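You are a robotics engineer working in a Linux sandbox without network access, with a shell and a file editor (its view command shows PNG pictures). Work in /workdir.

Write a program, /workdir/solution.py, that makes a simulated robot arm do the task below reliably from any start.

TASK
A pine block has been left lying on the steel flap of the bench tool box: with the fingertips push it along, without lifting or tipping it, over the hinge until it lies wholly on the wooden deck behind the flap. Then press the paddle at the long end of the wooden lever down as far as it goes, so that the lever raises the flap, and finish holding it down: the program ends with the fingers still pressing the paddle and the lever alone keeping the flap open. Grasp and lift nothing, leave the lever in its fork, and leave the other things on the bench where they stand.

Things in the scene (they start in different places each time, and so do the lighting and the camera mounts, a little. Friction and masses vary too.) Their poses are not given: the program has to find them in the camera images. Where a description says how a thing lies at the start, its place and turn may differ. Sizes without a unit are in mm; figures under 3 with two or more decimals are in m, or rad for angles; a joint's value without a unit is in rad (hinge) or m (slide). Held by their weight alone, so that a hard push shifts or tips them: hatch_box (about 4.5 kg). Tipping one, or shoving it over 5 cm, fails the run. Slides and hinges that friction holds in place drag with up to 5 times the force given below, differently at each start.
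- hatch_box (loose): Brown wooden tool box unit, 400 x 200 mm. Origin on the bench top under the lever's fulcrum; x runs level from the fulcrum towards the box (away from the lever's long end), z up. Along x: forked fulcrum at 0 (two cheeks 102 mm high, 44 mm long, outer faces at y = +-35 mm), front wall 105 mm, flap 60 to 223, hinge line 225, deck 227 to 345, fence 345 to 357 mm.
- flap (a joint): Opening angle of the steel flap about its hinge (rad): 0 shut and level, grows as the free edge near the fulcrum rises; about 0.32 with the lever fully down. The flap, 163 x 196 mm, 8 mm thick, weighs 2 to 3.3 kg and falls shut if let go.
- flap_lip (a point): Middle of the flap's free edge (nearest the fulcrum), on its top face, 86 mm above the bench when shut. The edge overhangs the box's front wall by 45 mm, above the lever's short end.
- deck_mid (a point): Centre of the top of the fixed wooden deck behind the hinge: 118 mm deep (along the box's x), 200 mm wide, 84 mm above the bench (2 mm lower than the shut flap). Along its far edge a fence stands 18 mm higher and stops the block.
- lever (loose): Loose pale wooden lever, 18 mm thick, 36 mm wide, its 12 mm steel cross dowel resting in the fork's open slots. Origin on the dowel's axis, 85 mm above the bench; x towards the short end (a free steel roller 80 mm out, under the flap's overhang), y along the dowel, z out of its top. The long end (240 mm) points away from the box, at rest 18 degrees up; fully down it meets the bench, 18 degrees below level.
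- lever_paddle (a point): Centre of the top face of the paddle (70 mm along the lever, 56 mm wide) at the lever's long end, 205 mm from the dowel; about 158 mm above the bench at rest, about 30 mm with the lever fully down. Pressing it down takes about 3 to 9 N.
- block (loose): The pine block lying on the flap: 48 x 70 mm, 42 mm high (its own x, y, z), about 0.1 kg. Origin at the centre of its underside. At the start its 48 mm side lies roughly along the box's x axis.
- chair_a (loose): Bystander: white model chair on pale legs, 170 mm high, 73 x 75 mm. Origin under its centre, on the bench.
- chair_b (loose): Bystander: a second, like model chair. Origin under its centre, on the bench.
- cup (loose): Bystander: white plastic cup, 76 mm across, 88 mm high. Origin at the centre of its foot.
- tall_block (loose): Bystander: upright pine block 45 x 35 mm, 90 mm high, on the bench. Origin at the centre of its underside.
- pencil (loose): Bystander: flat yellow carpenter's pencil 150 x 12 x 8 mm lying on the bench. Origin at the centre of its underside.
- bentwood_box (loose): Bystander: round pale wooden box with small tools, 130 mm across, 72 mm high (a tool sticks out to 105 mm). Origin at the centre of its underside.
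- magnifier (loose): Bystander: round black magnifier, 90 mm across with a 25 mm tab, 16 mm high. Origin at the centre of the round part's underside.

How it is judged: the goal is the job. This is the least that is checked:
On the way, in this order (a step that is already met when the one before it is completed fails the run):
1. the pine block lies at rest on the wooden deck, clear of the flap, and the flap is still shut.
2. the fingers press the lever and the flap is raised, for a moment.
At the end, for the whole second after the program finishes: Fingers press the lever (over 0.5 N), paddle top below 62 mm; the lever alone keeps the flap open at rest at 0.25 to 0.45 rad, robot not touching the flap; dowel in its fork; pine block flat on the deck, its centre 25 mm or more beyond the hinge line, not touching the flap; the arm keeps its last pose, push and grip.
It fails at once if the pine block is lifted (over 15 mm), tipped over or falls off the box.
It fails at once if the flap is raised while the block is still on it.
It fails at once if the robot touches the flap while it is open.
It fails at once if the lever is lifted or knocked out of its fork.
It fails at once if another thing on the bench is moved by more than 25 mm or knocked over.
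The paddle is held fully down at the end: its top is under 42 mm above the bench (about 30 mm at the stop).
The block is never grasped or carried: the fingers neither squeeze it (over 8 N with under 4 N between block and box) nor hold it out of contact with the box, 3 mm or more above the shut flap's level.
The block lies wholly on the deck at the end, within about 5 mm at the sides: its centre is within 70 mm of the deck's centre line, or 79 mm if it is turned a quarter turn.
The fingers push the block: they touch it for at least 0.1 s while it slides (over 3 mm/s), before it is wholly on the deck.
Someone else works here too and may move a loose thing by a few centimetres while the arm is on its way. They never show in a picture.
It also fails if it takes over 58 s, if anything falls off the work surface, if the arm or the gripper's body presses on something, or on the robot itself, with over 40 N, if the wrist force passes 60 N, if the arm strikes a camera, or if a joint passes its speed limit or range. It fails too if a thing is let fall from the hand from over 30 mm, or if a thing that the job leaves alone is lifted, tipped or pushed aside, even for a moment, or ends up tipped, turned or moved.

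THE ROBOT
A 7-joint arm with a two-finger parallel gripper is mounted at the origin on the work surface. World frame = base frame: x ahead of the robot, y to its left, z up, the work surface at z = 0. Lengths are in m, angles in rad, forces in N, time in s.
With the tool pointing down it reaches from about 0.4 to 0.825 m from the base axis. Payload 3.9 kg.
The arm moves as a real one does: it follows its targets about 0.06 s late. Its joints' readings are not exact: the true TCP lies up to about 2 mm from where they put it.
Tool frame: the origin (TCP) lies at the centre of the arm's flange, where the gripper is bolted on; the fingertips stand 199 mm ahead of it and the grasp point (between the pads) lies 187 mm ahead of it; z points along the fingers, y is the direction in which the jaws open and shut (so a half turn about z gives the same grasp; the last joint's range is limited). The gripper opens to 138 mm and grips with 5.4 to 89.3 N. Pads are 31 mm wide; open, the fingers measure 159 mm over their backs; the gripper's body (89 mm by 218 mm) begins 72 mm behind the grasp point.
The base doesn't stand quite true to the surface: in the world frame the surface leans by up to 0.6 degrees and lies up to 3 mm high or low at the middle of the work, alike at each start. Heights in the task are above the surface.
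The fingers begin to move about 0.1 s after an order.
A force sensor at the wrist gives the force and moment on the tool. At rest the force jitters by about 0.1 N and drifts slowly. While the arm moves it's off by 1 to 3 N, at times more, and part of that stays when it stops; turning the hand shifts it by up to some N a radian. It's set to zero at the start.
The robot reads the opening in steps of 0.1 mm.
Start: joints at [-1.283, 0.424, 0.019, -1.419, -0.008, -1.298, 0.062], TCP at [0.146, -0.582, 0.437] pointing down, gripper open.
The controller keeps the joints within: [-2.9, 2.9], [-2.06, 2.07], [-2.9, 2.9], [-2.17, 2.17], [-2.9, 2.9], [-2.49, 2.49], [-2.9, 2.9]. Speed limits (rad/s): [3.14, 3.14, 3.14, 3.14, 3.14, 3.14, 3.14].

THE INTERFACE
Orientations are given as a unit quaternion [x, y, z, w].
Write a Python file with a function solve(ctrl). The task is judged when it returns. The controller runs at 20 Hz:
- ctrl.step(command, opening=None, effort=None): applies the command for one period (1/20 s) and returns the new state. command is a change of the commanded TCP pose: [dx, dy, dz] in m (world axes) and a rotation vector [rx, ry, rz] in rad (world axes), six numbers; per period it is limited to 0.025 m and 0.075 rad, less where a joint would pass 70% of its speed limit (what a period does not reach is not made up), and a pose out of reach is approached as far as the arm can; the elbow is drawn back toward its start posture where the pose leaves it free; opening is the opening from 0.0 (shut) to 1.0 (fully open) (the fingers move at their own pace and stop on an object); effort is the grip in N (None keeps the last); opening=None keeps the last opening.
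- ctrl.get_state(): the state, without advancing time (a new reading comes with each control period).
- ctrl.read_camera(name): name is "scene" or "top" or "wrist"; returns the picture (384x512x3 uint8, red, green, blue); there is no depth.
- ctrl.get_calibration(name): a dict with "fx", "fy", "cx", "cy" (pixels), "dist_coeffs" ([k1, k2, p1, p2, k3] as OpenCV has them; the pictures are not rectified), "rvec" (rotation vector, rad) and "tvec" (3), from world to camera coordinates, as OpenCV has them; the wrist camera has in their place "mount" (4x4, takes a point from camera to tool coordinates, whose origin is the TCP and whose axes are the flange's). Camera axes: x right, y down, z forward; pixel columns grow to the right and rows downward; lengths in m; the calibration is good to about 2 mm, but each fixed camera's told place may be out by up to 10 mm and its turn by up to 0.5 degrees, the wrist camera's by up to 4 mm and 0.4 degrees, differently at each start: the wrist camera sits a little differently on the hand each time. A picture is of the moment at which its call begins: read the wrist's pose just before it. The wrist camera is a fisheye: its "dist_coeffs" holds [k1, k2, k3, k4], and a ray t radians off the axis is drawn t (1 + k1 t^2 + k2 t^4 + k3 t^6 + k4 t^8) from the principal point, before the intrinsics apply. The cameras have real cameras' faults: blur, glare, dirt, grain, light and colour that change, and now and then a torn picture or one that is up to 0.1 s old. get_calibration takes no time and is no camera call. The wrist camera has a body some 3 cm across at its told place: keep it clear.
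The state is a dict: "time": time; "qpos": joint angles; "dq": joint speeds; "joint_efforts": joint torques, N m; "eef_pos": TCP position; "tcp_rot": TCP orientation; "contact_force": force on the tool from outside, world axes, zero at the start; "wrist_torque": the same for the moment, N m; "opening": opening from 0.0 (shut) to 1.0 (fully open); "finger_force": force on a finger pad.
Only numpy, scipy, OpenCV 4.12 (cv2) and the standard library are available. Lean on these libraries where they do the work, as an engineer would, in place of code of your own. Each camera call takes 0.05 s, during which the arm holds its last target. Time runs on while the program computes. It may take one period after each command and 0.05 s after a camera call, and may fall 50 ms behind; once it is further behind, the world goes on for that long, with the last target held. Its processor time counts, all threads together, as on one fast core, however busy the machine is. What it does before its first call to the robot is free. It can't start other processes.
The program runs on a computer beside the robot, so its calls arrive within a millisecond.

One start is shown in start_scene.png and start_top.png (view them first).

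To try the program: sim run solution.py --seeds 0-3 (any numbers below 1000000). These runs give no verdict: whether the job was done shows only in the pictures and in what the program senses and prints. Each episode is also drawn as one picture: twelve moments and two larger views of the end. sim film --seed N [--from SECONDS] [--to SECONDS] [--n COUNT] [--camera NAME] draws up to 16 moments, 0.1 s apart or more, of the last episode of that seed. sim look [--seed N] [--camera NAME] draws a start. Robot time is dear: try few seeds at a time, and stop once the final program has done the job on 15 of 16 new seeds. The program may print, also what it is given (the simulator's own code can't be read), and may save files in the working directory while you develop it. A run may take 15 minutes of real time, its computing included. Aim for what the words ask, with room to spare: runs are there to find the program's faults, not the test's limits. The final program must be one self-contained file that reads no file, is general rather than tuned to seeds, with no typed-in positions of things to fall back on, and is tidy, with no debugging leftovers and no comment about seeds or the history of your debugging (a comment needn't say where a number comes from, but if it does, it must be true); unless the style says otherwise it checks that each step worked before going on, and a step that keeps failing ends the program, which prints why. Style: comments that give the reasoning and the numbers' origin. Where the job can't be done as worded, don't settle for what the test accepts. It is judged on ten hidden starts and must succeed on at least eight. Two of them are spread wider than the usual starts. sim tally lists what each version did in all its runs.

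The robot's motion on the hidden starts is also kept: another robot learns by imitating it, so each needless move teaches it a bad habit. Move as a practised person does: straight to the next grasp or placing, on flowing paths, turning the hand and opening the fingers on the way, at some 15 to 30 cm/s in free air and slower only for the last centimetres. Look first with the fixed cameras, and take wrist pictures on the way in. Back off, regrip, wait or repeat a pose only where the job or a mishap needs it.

View /workdir/start_scene.png

View /workdir/start_top.png

```bash
cd /workdir; ls -la; sim --help; sim run --help; sim film --help; sim look --help; nproc; python3 -c "import scipy,cv2,numpy;print(scipy.__version__,cv2.__version__,numpy.__version__)"; python3 -c "import matplotlib"
```

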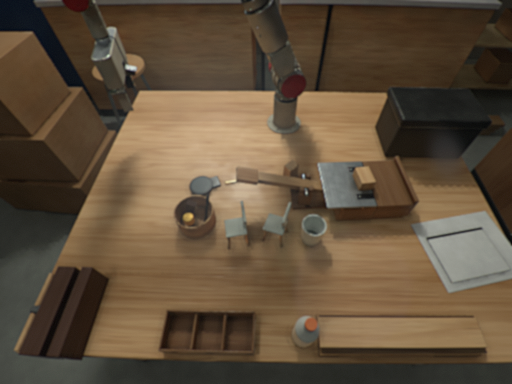

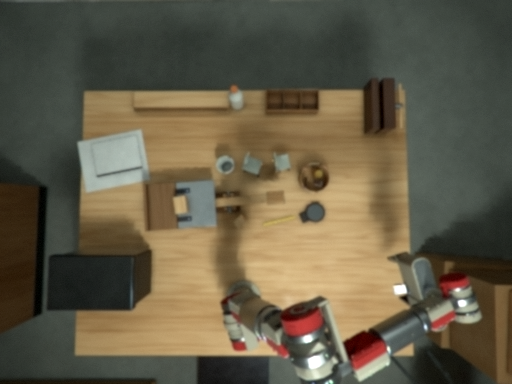

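```text
total 488
drwxr-xr-x  3 agent agent   4096 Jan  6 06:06 .
drwxr-xr-x 23 root  root    4096 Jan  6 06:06 ..
drwxr-xr-x  2 agent agent   4096 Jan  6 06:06 pics
-rw-r--r--  1 agent agent 240136 Jan  1  1970 start_scene.png
-rw-r--r--  1 agent agent 242355 Jan  1  1970 start_top.png
usage: sim [-h] {run,look,film,tally} ...

positional arguments:
  {run,look,film,tally}

options:
  -h, --help            show this help message and exit
usage: sim run [-h] [--seeds SEEDS] [--film] program

positional arguments:
  program

options:
  -h, --help     show this help message and exit
  --seeds SEEDS
  --film
usage: sim film [-h] [--seed SEED] [--from START] [--to STOP] [--n N]
                [--camera CAMERA]

options:
  -h, --help       show this help message and exit
  --seed SEED
  --from START
  --to STOP
  --n N
  --camera CAMERA
usage: sim look [-h] [--seed SEED] [--camera CAMERA]

options:
  -h, --help       show this help message and exit
  --seed SEED
  --camera CAMERA
4
1.16.1 4.12.0 2.3.5
Traceback (most recent call last):
  File "<string>", line 1, in <module>
    import matplotlib
ModuleNotFoundError: No module named 'matplotlib'
```

```bash
cd /workdir; mkdir -p dev data; cat > dev/grab.py <<'E'
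import numpy as np, cv2, pickle, os, time
def solve(ctrl):
    d={'state':ctrl.get_state()}
    for n in ('scene','top','wrist'):
        d[n]=[ctrl.read_camera(n) for _ in range(3)]
        d['c'+n]=ctrl.get_calibration(n)
        print(n,d['c'+n])
    print(d['state'])
    pickle.dump(d,open('/workdir/data/g_%d.pkl'%time.time_ns(),'wb'))
E
time sim run dev/grab.py --seeds 0-1; ls data pics; sim look --seed 2; sim look --seed 2 --camera top;  ls pics
```

```text
seed 0: ran (1.75 s)
  peaks (forces smoothed over 0.04 s; joint_speed as a share of its limit): {'wrist_N': 2.75, 'joint_speed': 0.02}
  printed:
    scene {'fx': 267.2, 'fy': 267.2, 'cx': 264.4142857142857, 'cy': 198.35714285714286, 'dist_coeffs': array([-0.0295,  0.    ,  0.    ,  0.    ,  0.    ]), 'rvec': array([ 1.83733185,  1.92959261, -0.57873066]), 'tvec': array([ 0.10747194, -0.33991149,  1.23960958])}
    top {'fx': 281.38666666666666, 'fy': 281.38666666666666, 'cx': 259.21200000000005, 'cy': 188.06533333333334, 'dist_coeffs': array([0., 0., 0., 0., 0.]), 'rvec': array([ 2.16028427, -2.18253308,  0.10431908]), 'tvec': array([-0.09593568,  0.51918445,  1.20969349])}
    wrist {'fx': 170.4, 'fy': 170.48000000000002, 'cx': 255.5, 'cy': 191.5, 'dist_coeffs': array([-0.0129, -0.0052,  0.    ,  0.    ]), 'mount': array([[-1.23227239e-03, -9.64683857e-01, -2.63407550e-01,
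             7.84151945e-02],
           [ 9.99999236e-01, -1.16261511e-03, -4.20319834e-04,
             9.03040708e-03],
           [ 9.92341604e-05, -2.63407866e-01,  9.64684553e-01,
             1.98600388e-02],
           [ 0.00000000e+00,  0.00000000e+00,  0.00000000e+00,
             1.00000000e+00]])}
    {'time': 0.0, 'qpos': array([-1.28603342,  0.43341628,  0.02616525, -1.42759299, -0.00537712,
           -1.29531803,  0.06573969]), 'dq': array([-0.00168892, -0.03694937, -0.00753795,  0.0302246 , -0.01165307,
            0.02103763,  0.00020696]), 'joint_efforts': array([ 5.46638702e-02, -2.80963007e+01, -1.04909430e+00,  1.21408726e+01,
           -9.06749833e-01, -1.77807085e-01,  1.63231476e-02]), 'eef_pos': array([ 0.14797066, -0.58194003,  0.42824614]), 'tcp_rot': array([ 0.78798784, -0.61564066, -0.00439017, -0.00651636]), 'contact_force': array([0., 0., 0.]), 'wrist_torque': array([-0.00264676, -0.00171202, -0.00398115]), 'finger_force': 0.0, 'opening': 1.0002762029364733}
seed 1: ran (1.75 s)
  peaks (forces smoothed over 0.04 s; joint_speed as a share of its limit): {'wrist_N': 2.75, 'joint_speed': 0.02}
  printed:
    scene {'fx': 267.2, 'fy': 267.2, 'cx': 264.4142857142857, 'cy': 198.35714285714286, 'dist_coeffs': array([-0.0295,  0.    ,  0.    ,  0.    ,  0.    ]), 'rvec': array([ 1.87636078,  1.85326636, -0.57618798]), 'tvec': array([ 0.06806462, -0.34716734,  1.2172006 ])}
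    top {'fx': 281.38666666666666, 'fy': 281.38666666666666, 'cx': 259.21200000000005, 'cy': 188.06533333333334, 'dist_coeffs': array([0., 0., 0., 0., 0.]), 'rvec': array([ 2.14093544, -2.18510686,  0.10730466]), 'tvec': array([-0.07119153,  0.51130417,  1.22532316])}
    wrist {'fx': 170.4, 'fy': 170.48000000000002, 'cx': 255.5, 'cy': 191.5, 'dist_coeffs': array([-0.0129, -0.0052,  0.    ,  0.    ]), 'mount': array([[-1.23227239e-03, -9.64683857e-01, -2.63407550e-01,
             7.84150263e-02],
           [ 9.99999236e-01, -1.16261511e-03, -4.20319834e-04,
             9.03091257e-03],
           [ 9.92341604e-05, -2.63407866e-01,  9.64684553e-01,
             1.98672924e-02],
           [ 0.00000000e+00,  0.00000000e+00,  0.00000000e+00,
             1.00000000e+00]])}
    {'time': 0.0, 'qpos': array([-1.28603218,  0.43341742,  0.02616351, -1.42759423, -0.00537677,
           -1.29531473,  0.06573723]), 'dq': array([-0.00137777, -0.03615916, -0.0034784 ,  0.03206534, -0.01138598,
            0.01942252,  0.00081656]), 'joint_efforts': array([ 5.54903671e-02, -2.80901508e+01, -1.04613780e+00,  1.21481934e+01,
           -9.01271561e-01, -1.75445085e-01,  1.62268564e-02]), 'eef_pos': array([ 0.14797073, -0.58194028,  0.42824502]), 'tcp_rot': array([ 0.78798847, -0.61563986, -0.00438989, -0.00651596]), 'contact_force': array([0., 0., 0.]), 'wrist_torque': array([ 0.00392863, -0.00898854,  0.00265935]), 'finger_force': 0.0, 'opening': 1.0002762029364733}
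2 run
data:
g_1799215608196313939.pkl
g_1799215609255795320.pkl

pics:
picture: /workdir/pics/look_1.png
picture: /workdir/pics/look_2.png
look_1.png
look_2.png

real	0m13.838s
user	0m0.056s
sys	0m0.025s
```

```bash
cd /workdir; for s in 3 4 5 6 7 8 9 10 11 12 13 14; do sim look --seed $s --camera top; done; python3 -c "
import cv2,pickle,glob,numpy as np
print(cv2.imread('pics/look_1.png').shape)
ims=[cv2.imread('pics/look_%d.png'%i) for i in range(3,15)]
cv2.imwrite('m.png',np.vstack([np.hstack(ims[i*4:i*4+4]) for i in range(3)]))
r=[]
for f in sorted(glob.glob('data/g_*')):
    d=pickle.load(open(f,'rb'))
    r.append(np.hstack([cv2.resize(d['scene'][0][100:292,160:448],None,fx=3,fy=3,interpolation=cv2.INTER_CUBIC),cv2.resize(d['top'][0][100:292,100:388],None,fx=3,fy=3,interpolation=cv2.INTER_CUBIC)])[...,::-1])
cv2.imwrite('m2.png',np.vstack(r))
cv2.imwrite('m3.png',d['wrist'][0][...,::-1])
"
```

View /workdir/m.png

View /workdir/m2.png

View /workdir/m3.png

```text
picture: /workdir/pics/look_3.png
picture: /workdir/pics/look_4.png
picture: /workdir/pics/look_5.png
picture: /workdir/pics/look_6.png
picture: /workdir/pics/look_7.png
picture: /workdir/pics/look_8.png
picture: /workdir/pics/look_9.png
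picture: /workdir/pics/look_10.png
picture: /workdir/pics/look_11.png
picture: /workdir/pics/look_12.png
picture: /workdir/pics/look_13.png
picture: /workdir/pics/look_14.png
(384, 512, 3)
```

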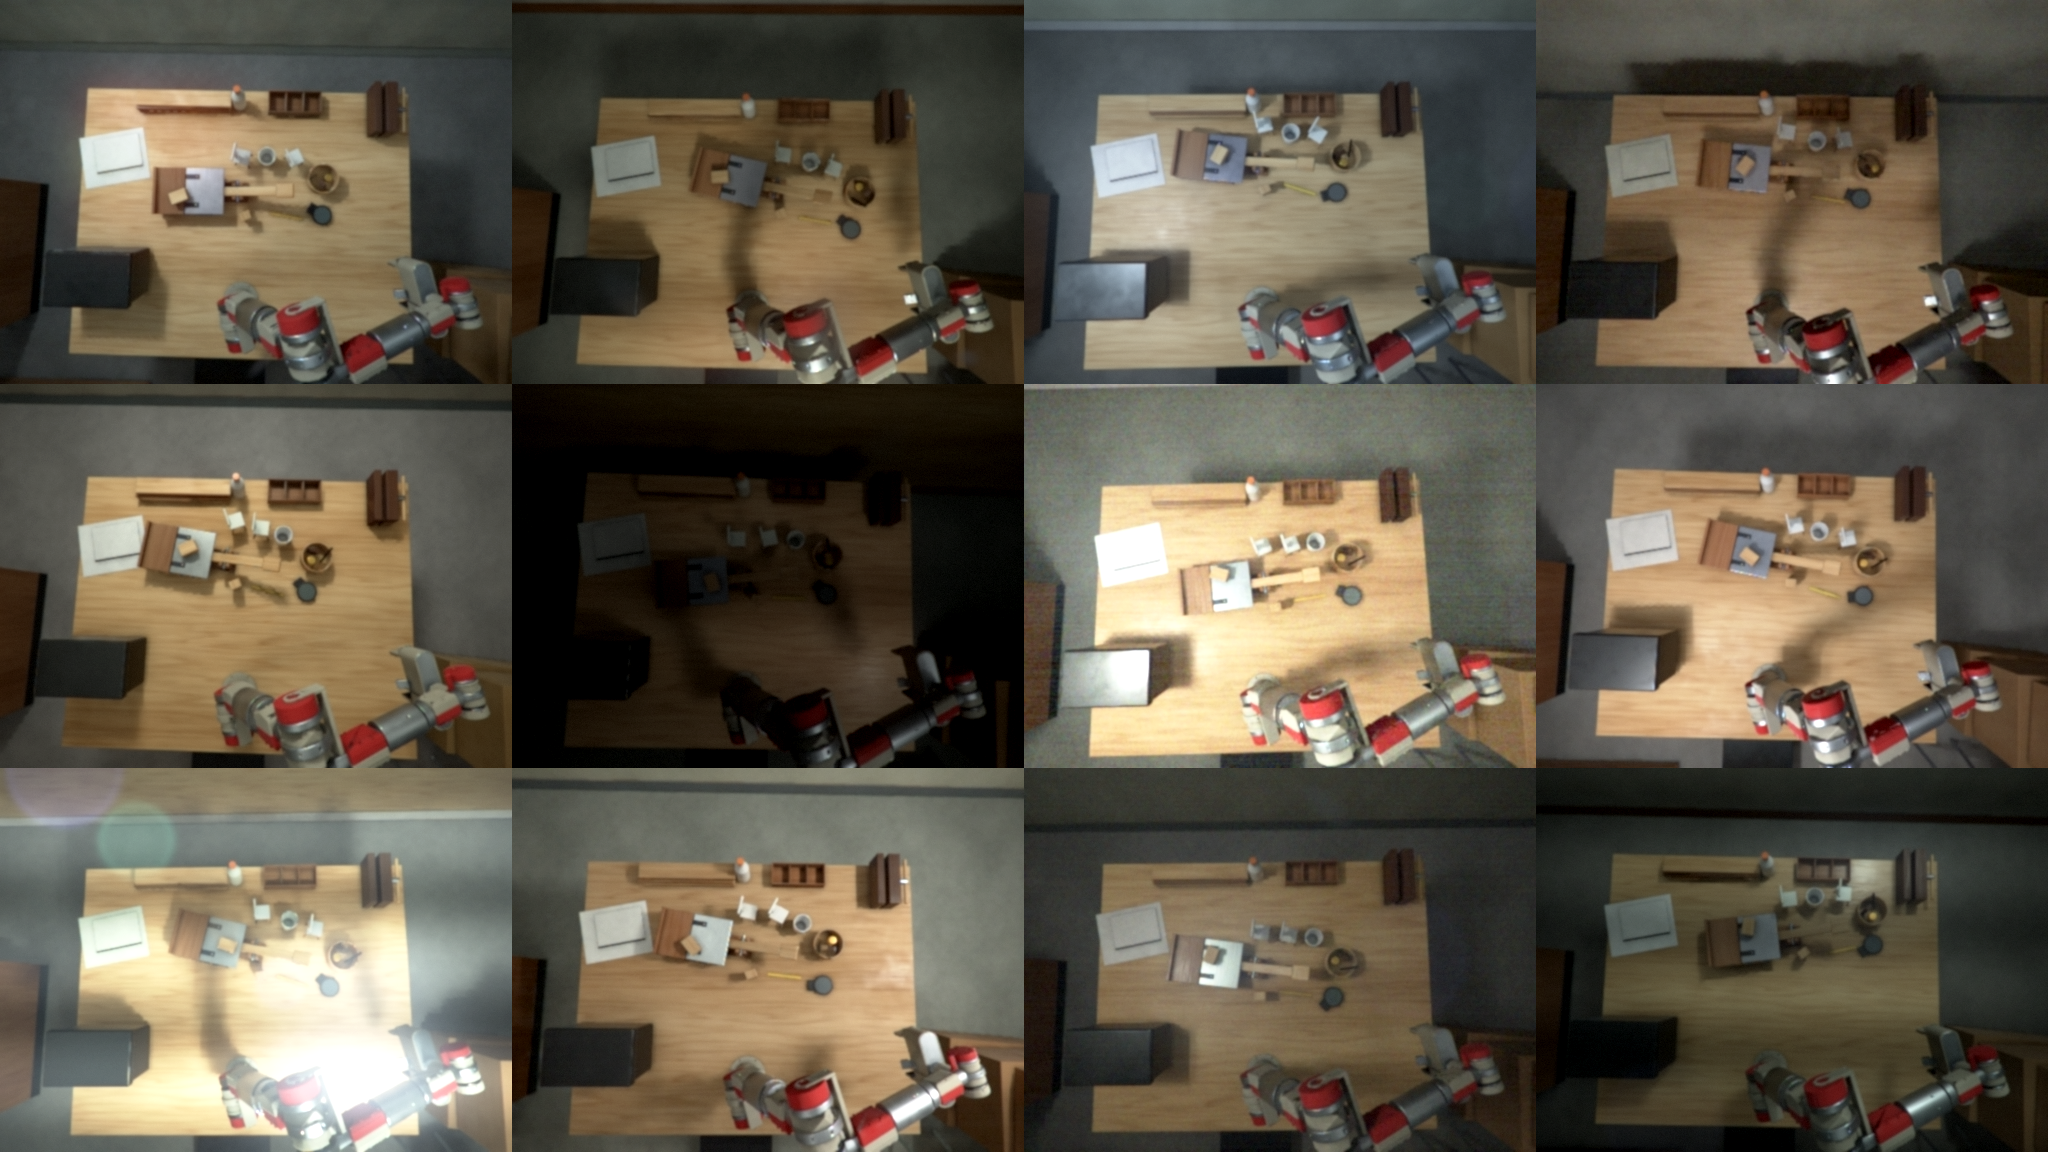

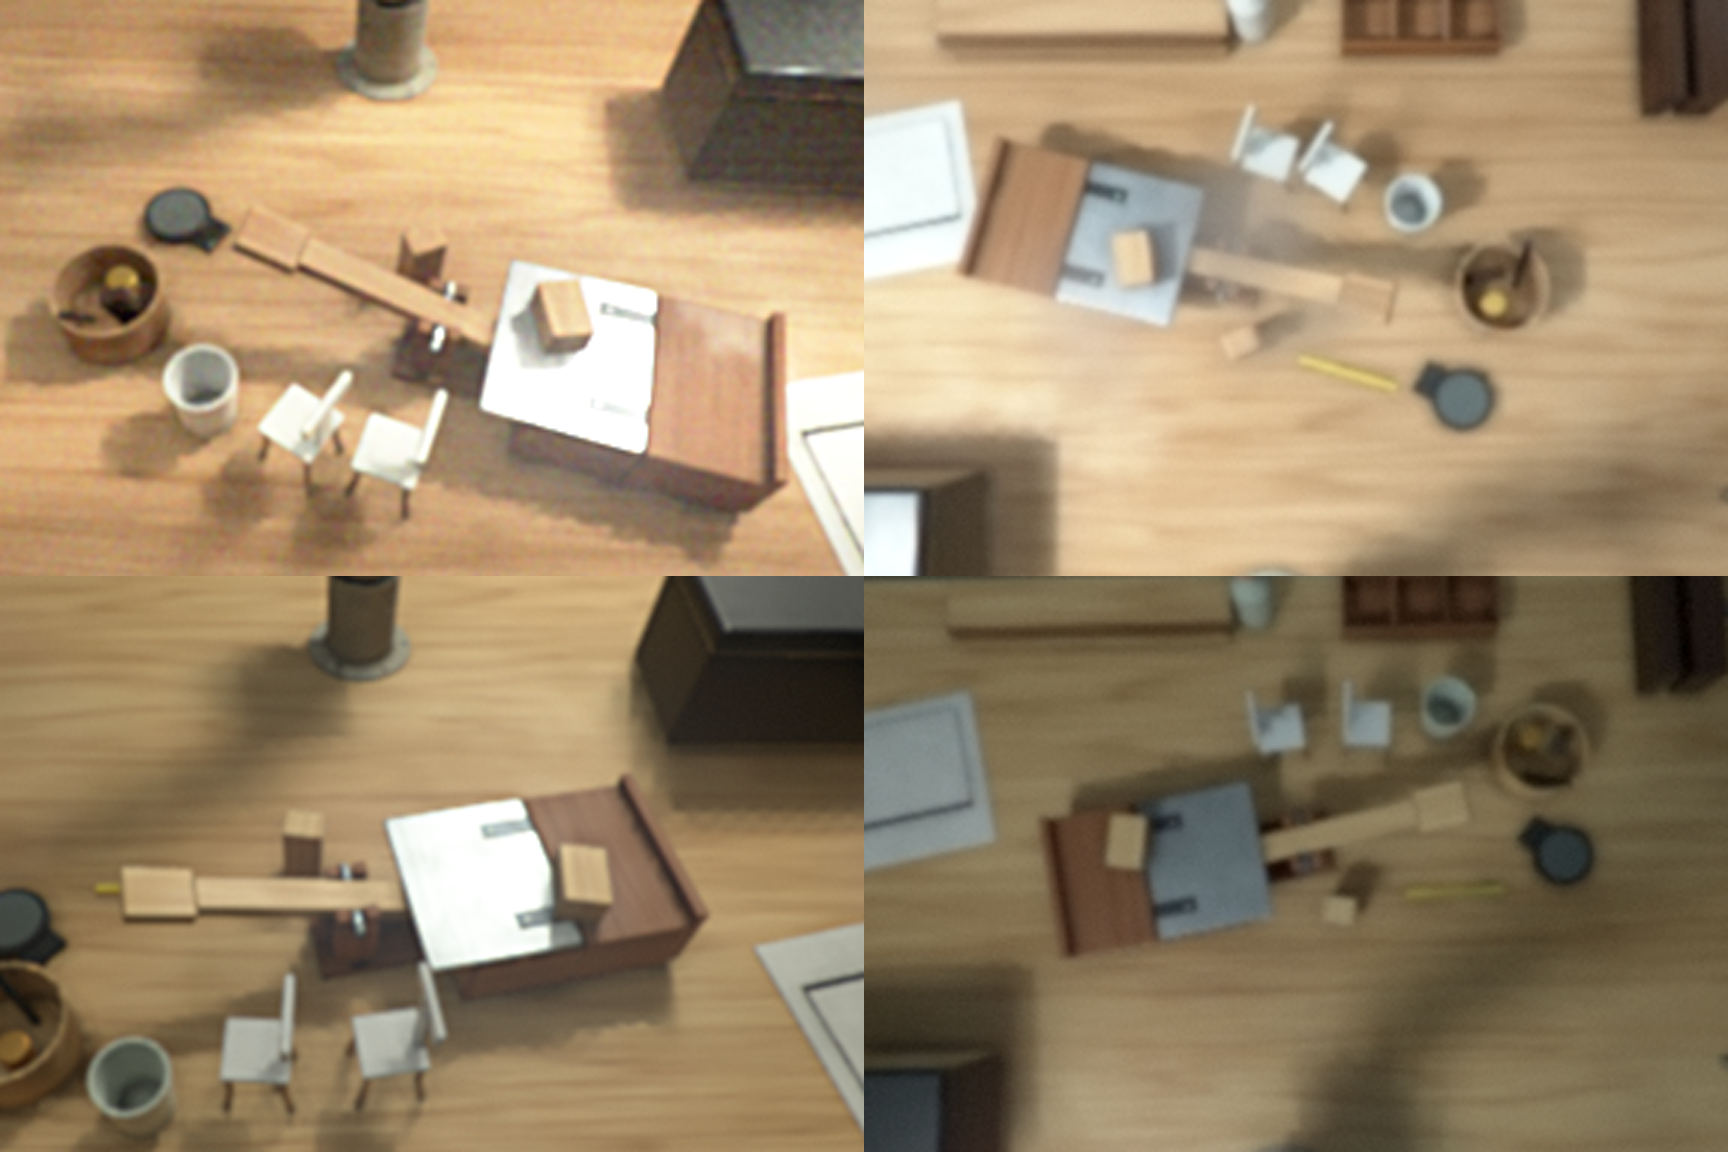

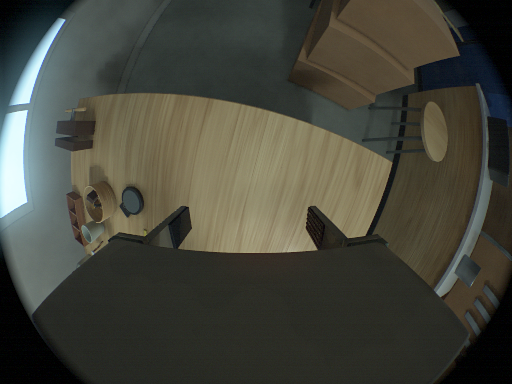

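```bash
cd /workdir; cat > dev/ortho.py <<'E'
import cv2,pickle,glob,numpy as np
def ortho(im,c,z,x0=.3,x1=.9,y0=-.35,y1=.55,res=.001):
    X,Y=np.meshgrid(np.arange(x1,x0,-res),np.arange(y1,y0,-res),indexing='ij')
    P=np.stack([X,Y,np.full_like(X,z)],-1).reshape(-1,3)
    K=np.array([[c['fx'],0,c['cx']],[0,c['fy'],c['cy']],[0,0,1]])
    uv=cv2.projectPoints(P,c['rvec'],c['tvec'],K,c['dist_coeffs'])[0].reshape(*X.shape,2).astype('f4')
    return cv2.remap(im,uv[...,0],uv[...,1],cv2.INTER_CUBIC)
r=[]
for f in sorted(glob.glob('data/g_*')):
    d=pickle.load(open(f,'rb'))
    for n in ('top','scene'):
        c=d['c'+n];R=cv2.Rodrigues(c['rvec'])[0];print(n,-R.T@c['tvec'])
    r.append(np.hstack([ortho(d[n][0],d['c'+n],.086) for n in ('top','scene')])[...,::-1])
cv2.imwrite('m.png',np.vstack(r))
cv2.imwrite('m3.png',cv2.resize(d['wrist'][0][180:280,90:410,::-1],None,fx=5,fy=5,interpolation=cv2.INTER_CUBIC))
E
python3 dev/ortho.py
```

View /workdir/m.png

View /workdir/m3.png

```text
top [ 0.39887465 -0.10157244  1.25407199]
scene [ 0.97954451 -0.07259754  0.83602877]
top [ 0.37648353 -0.08954343  1.27206885]
scene [ 0.98392236 -0.09271699  0.79374781]
```

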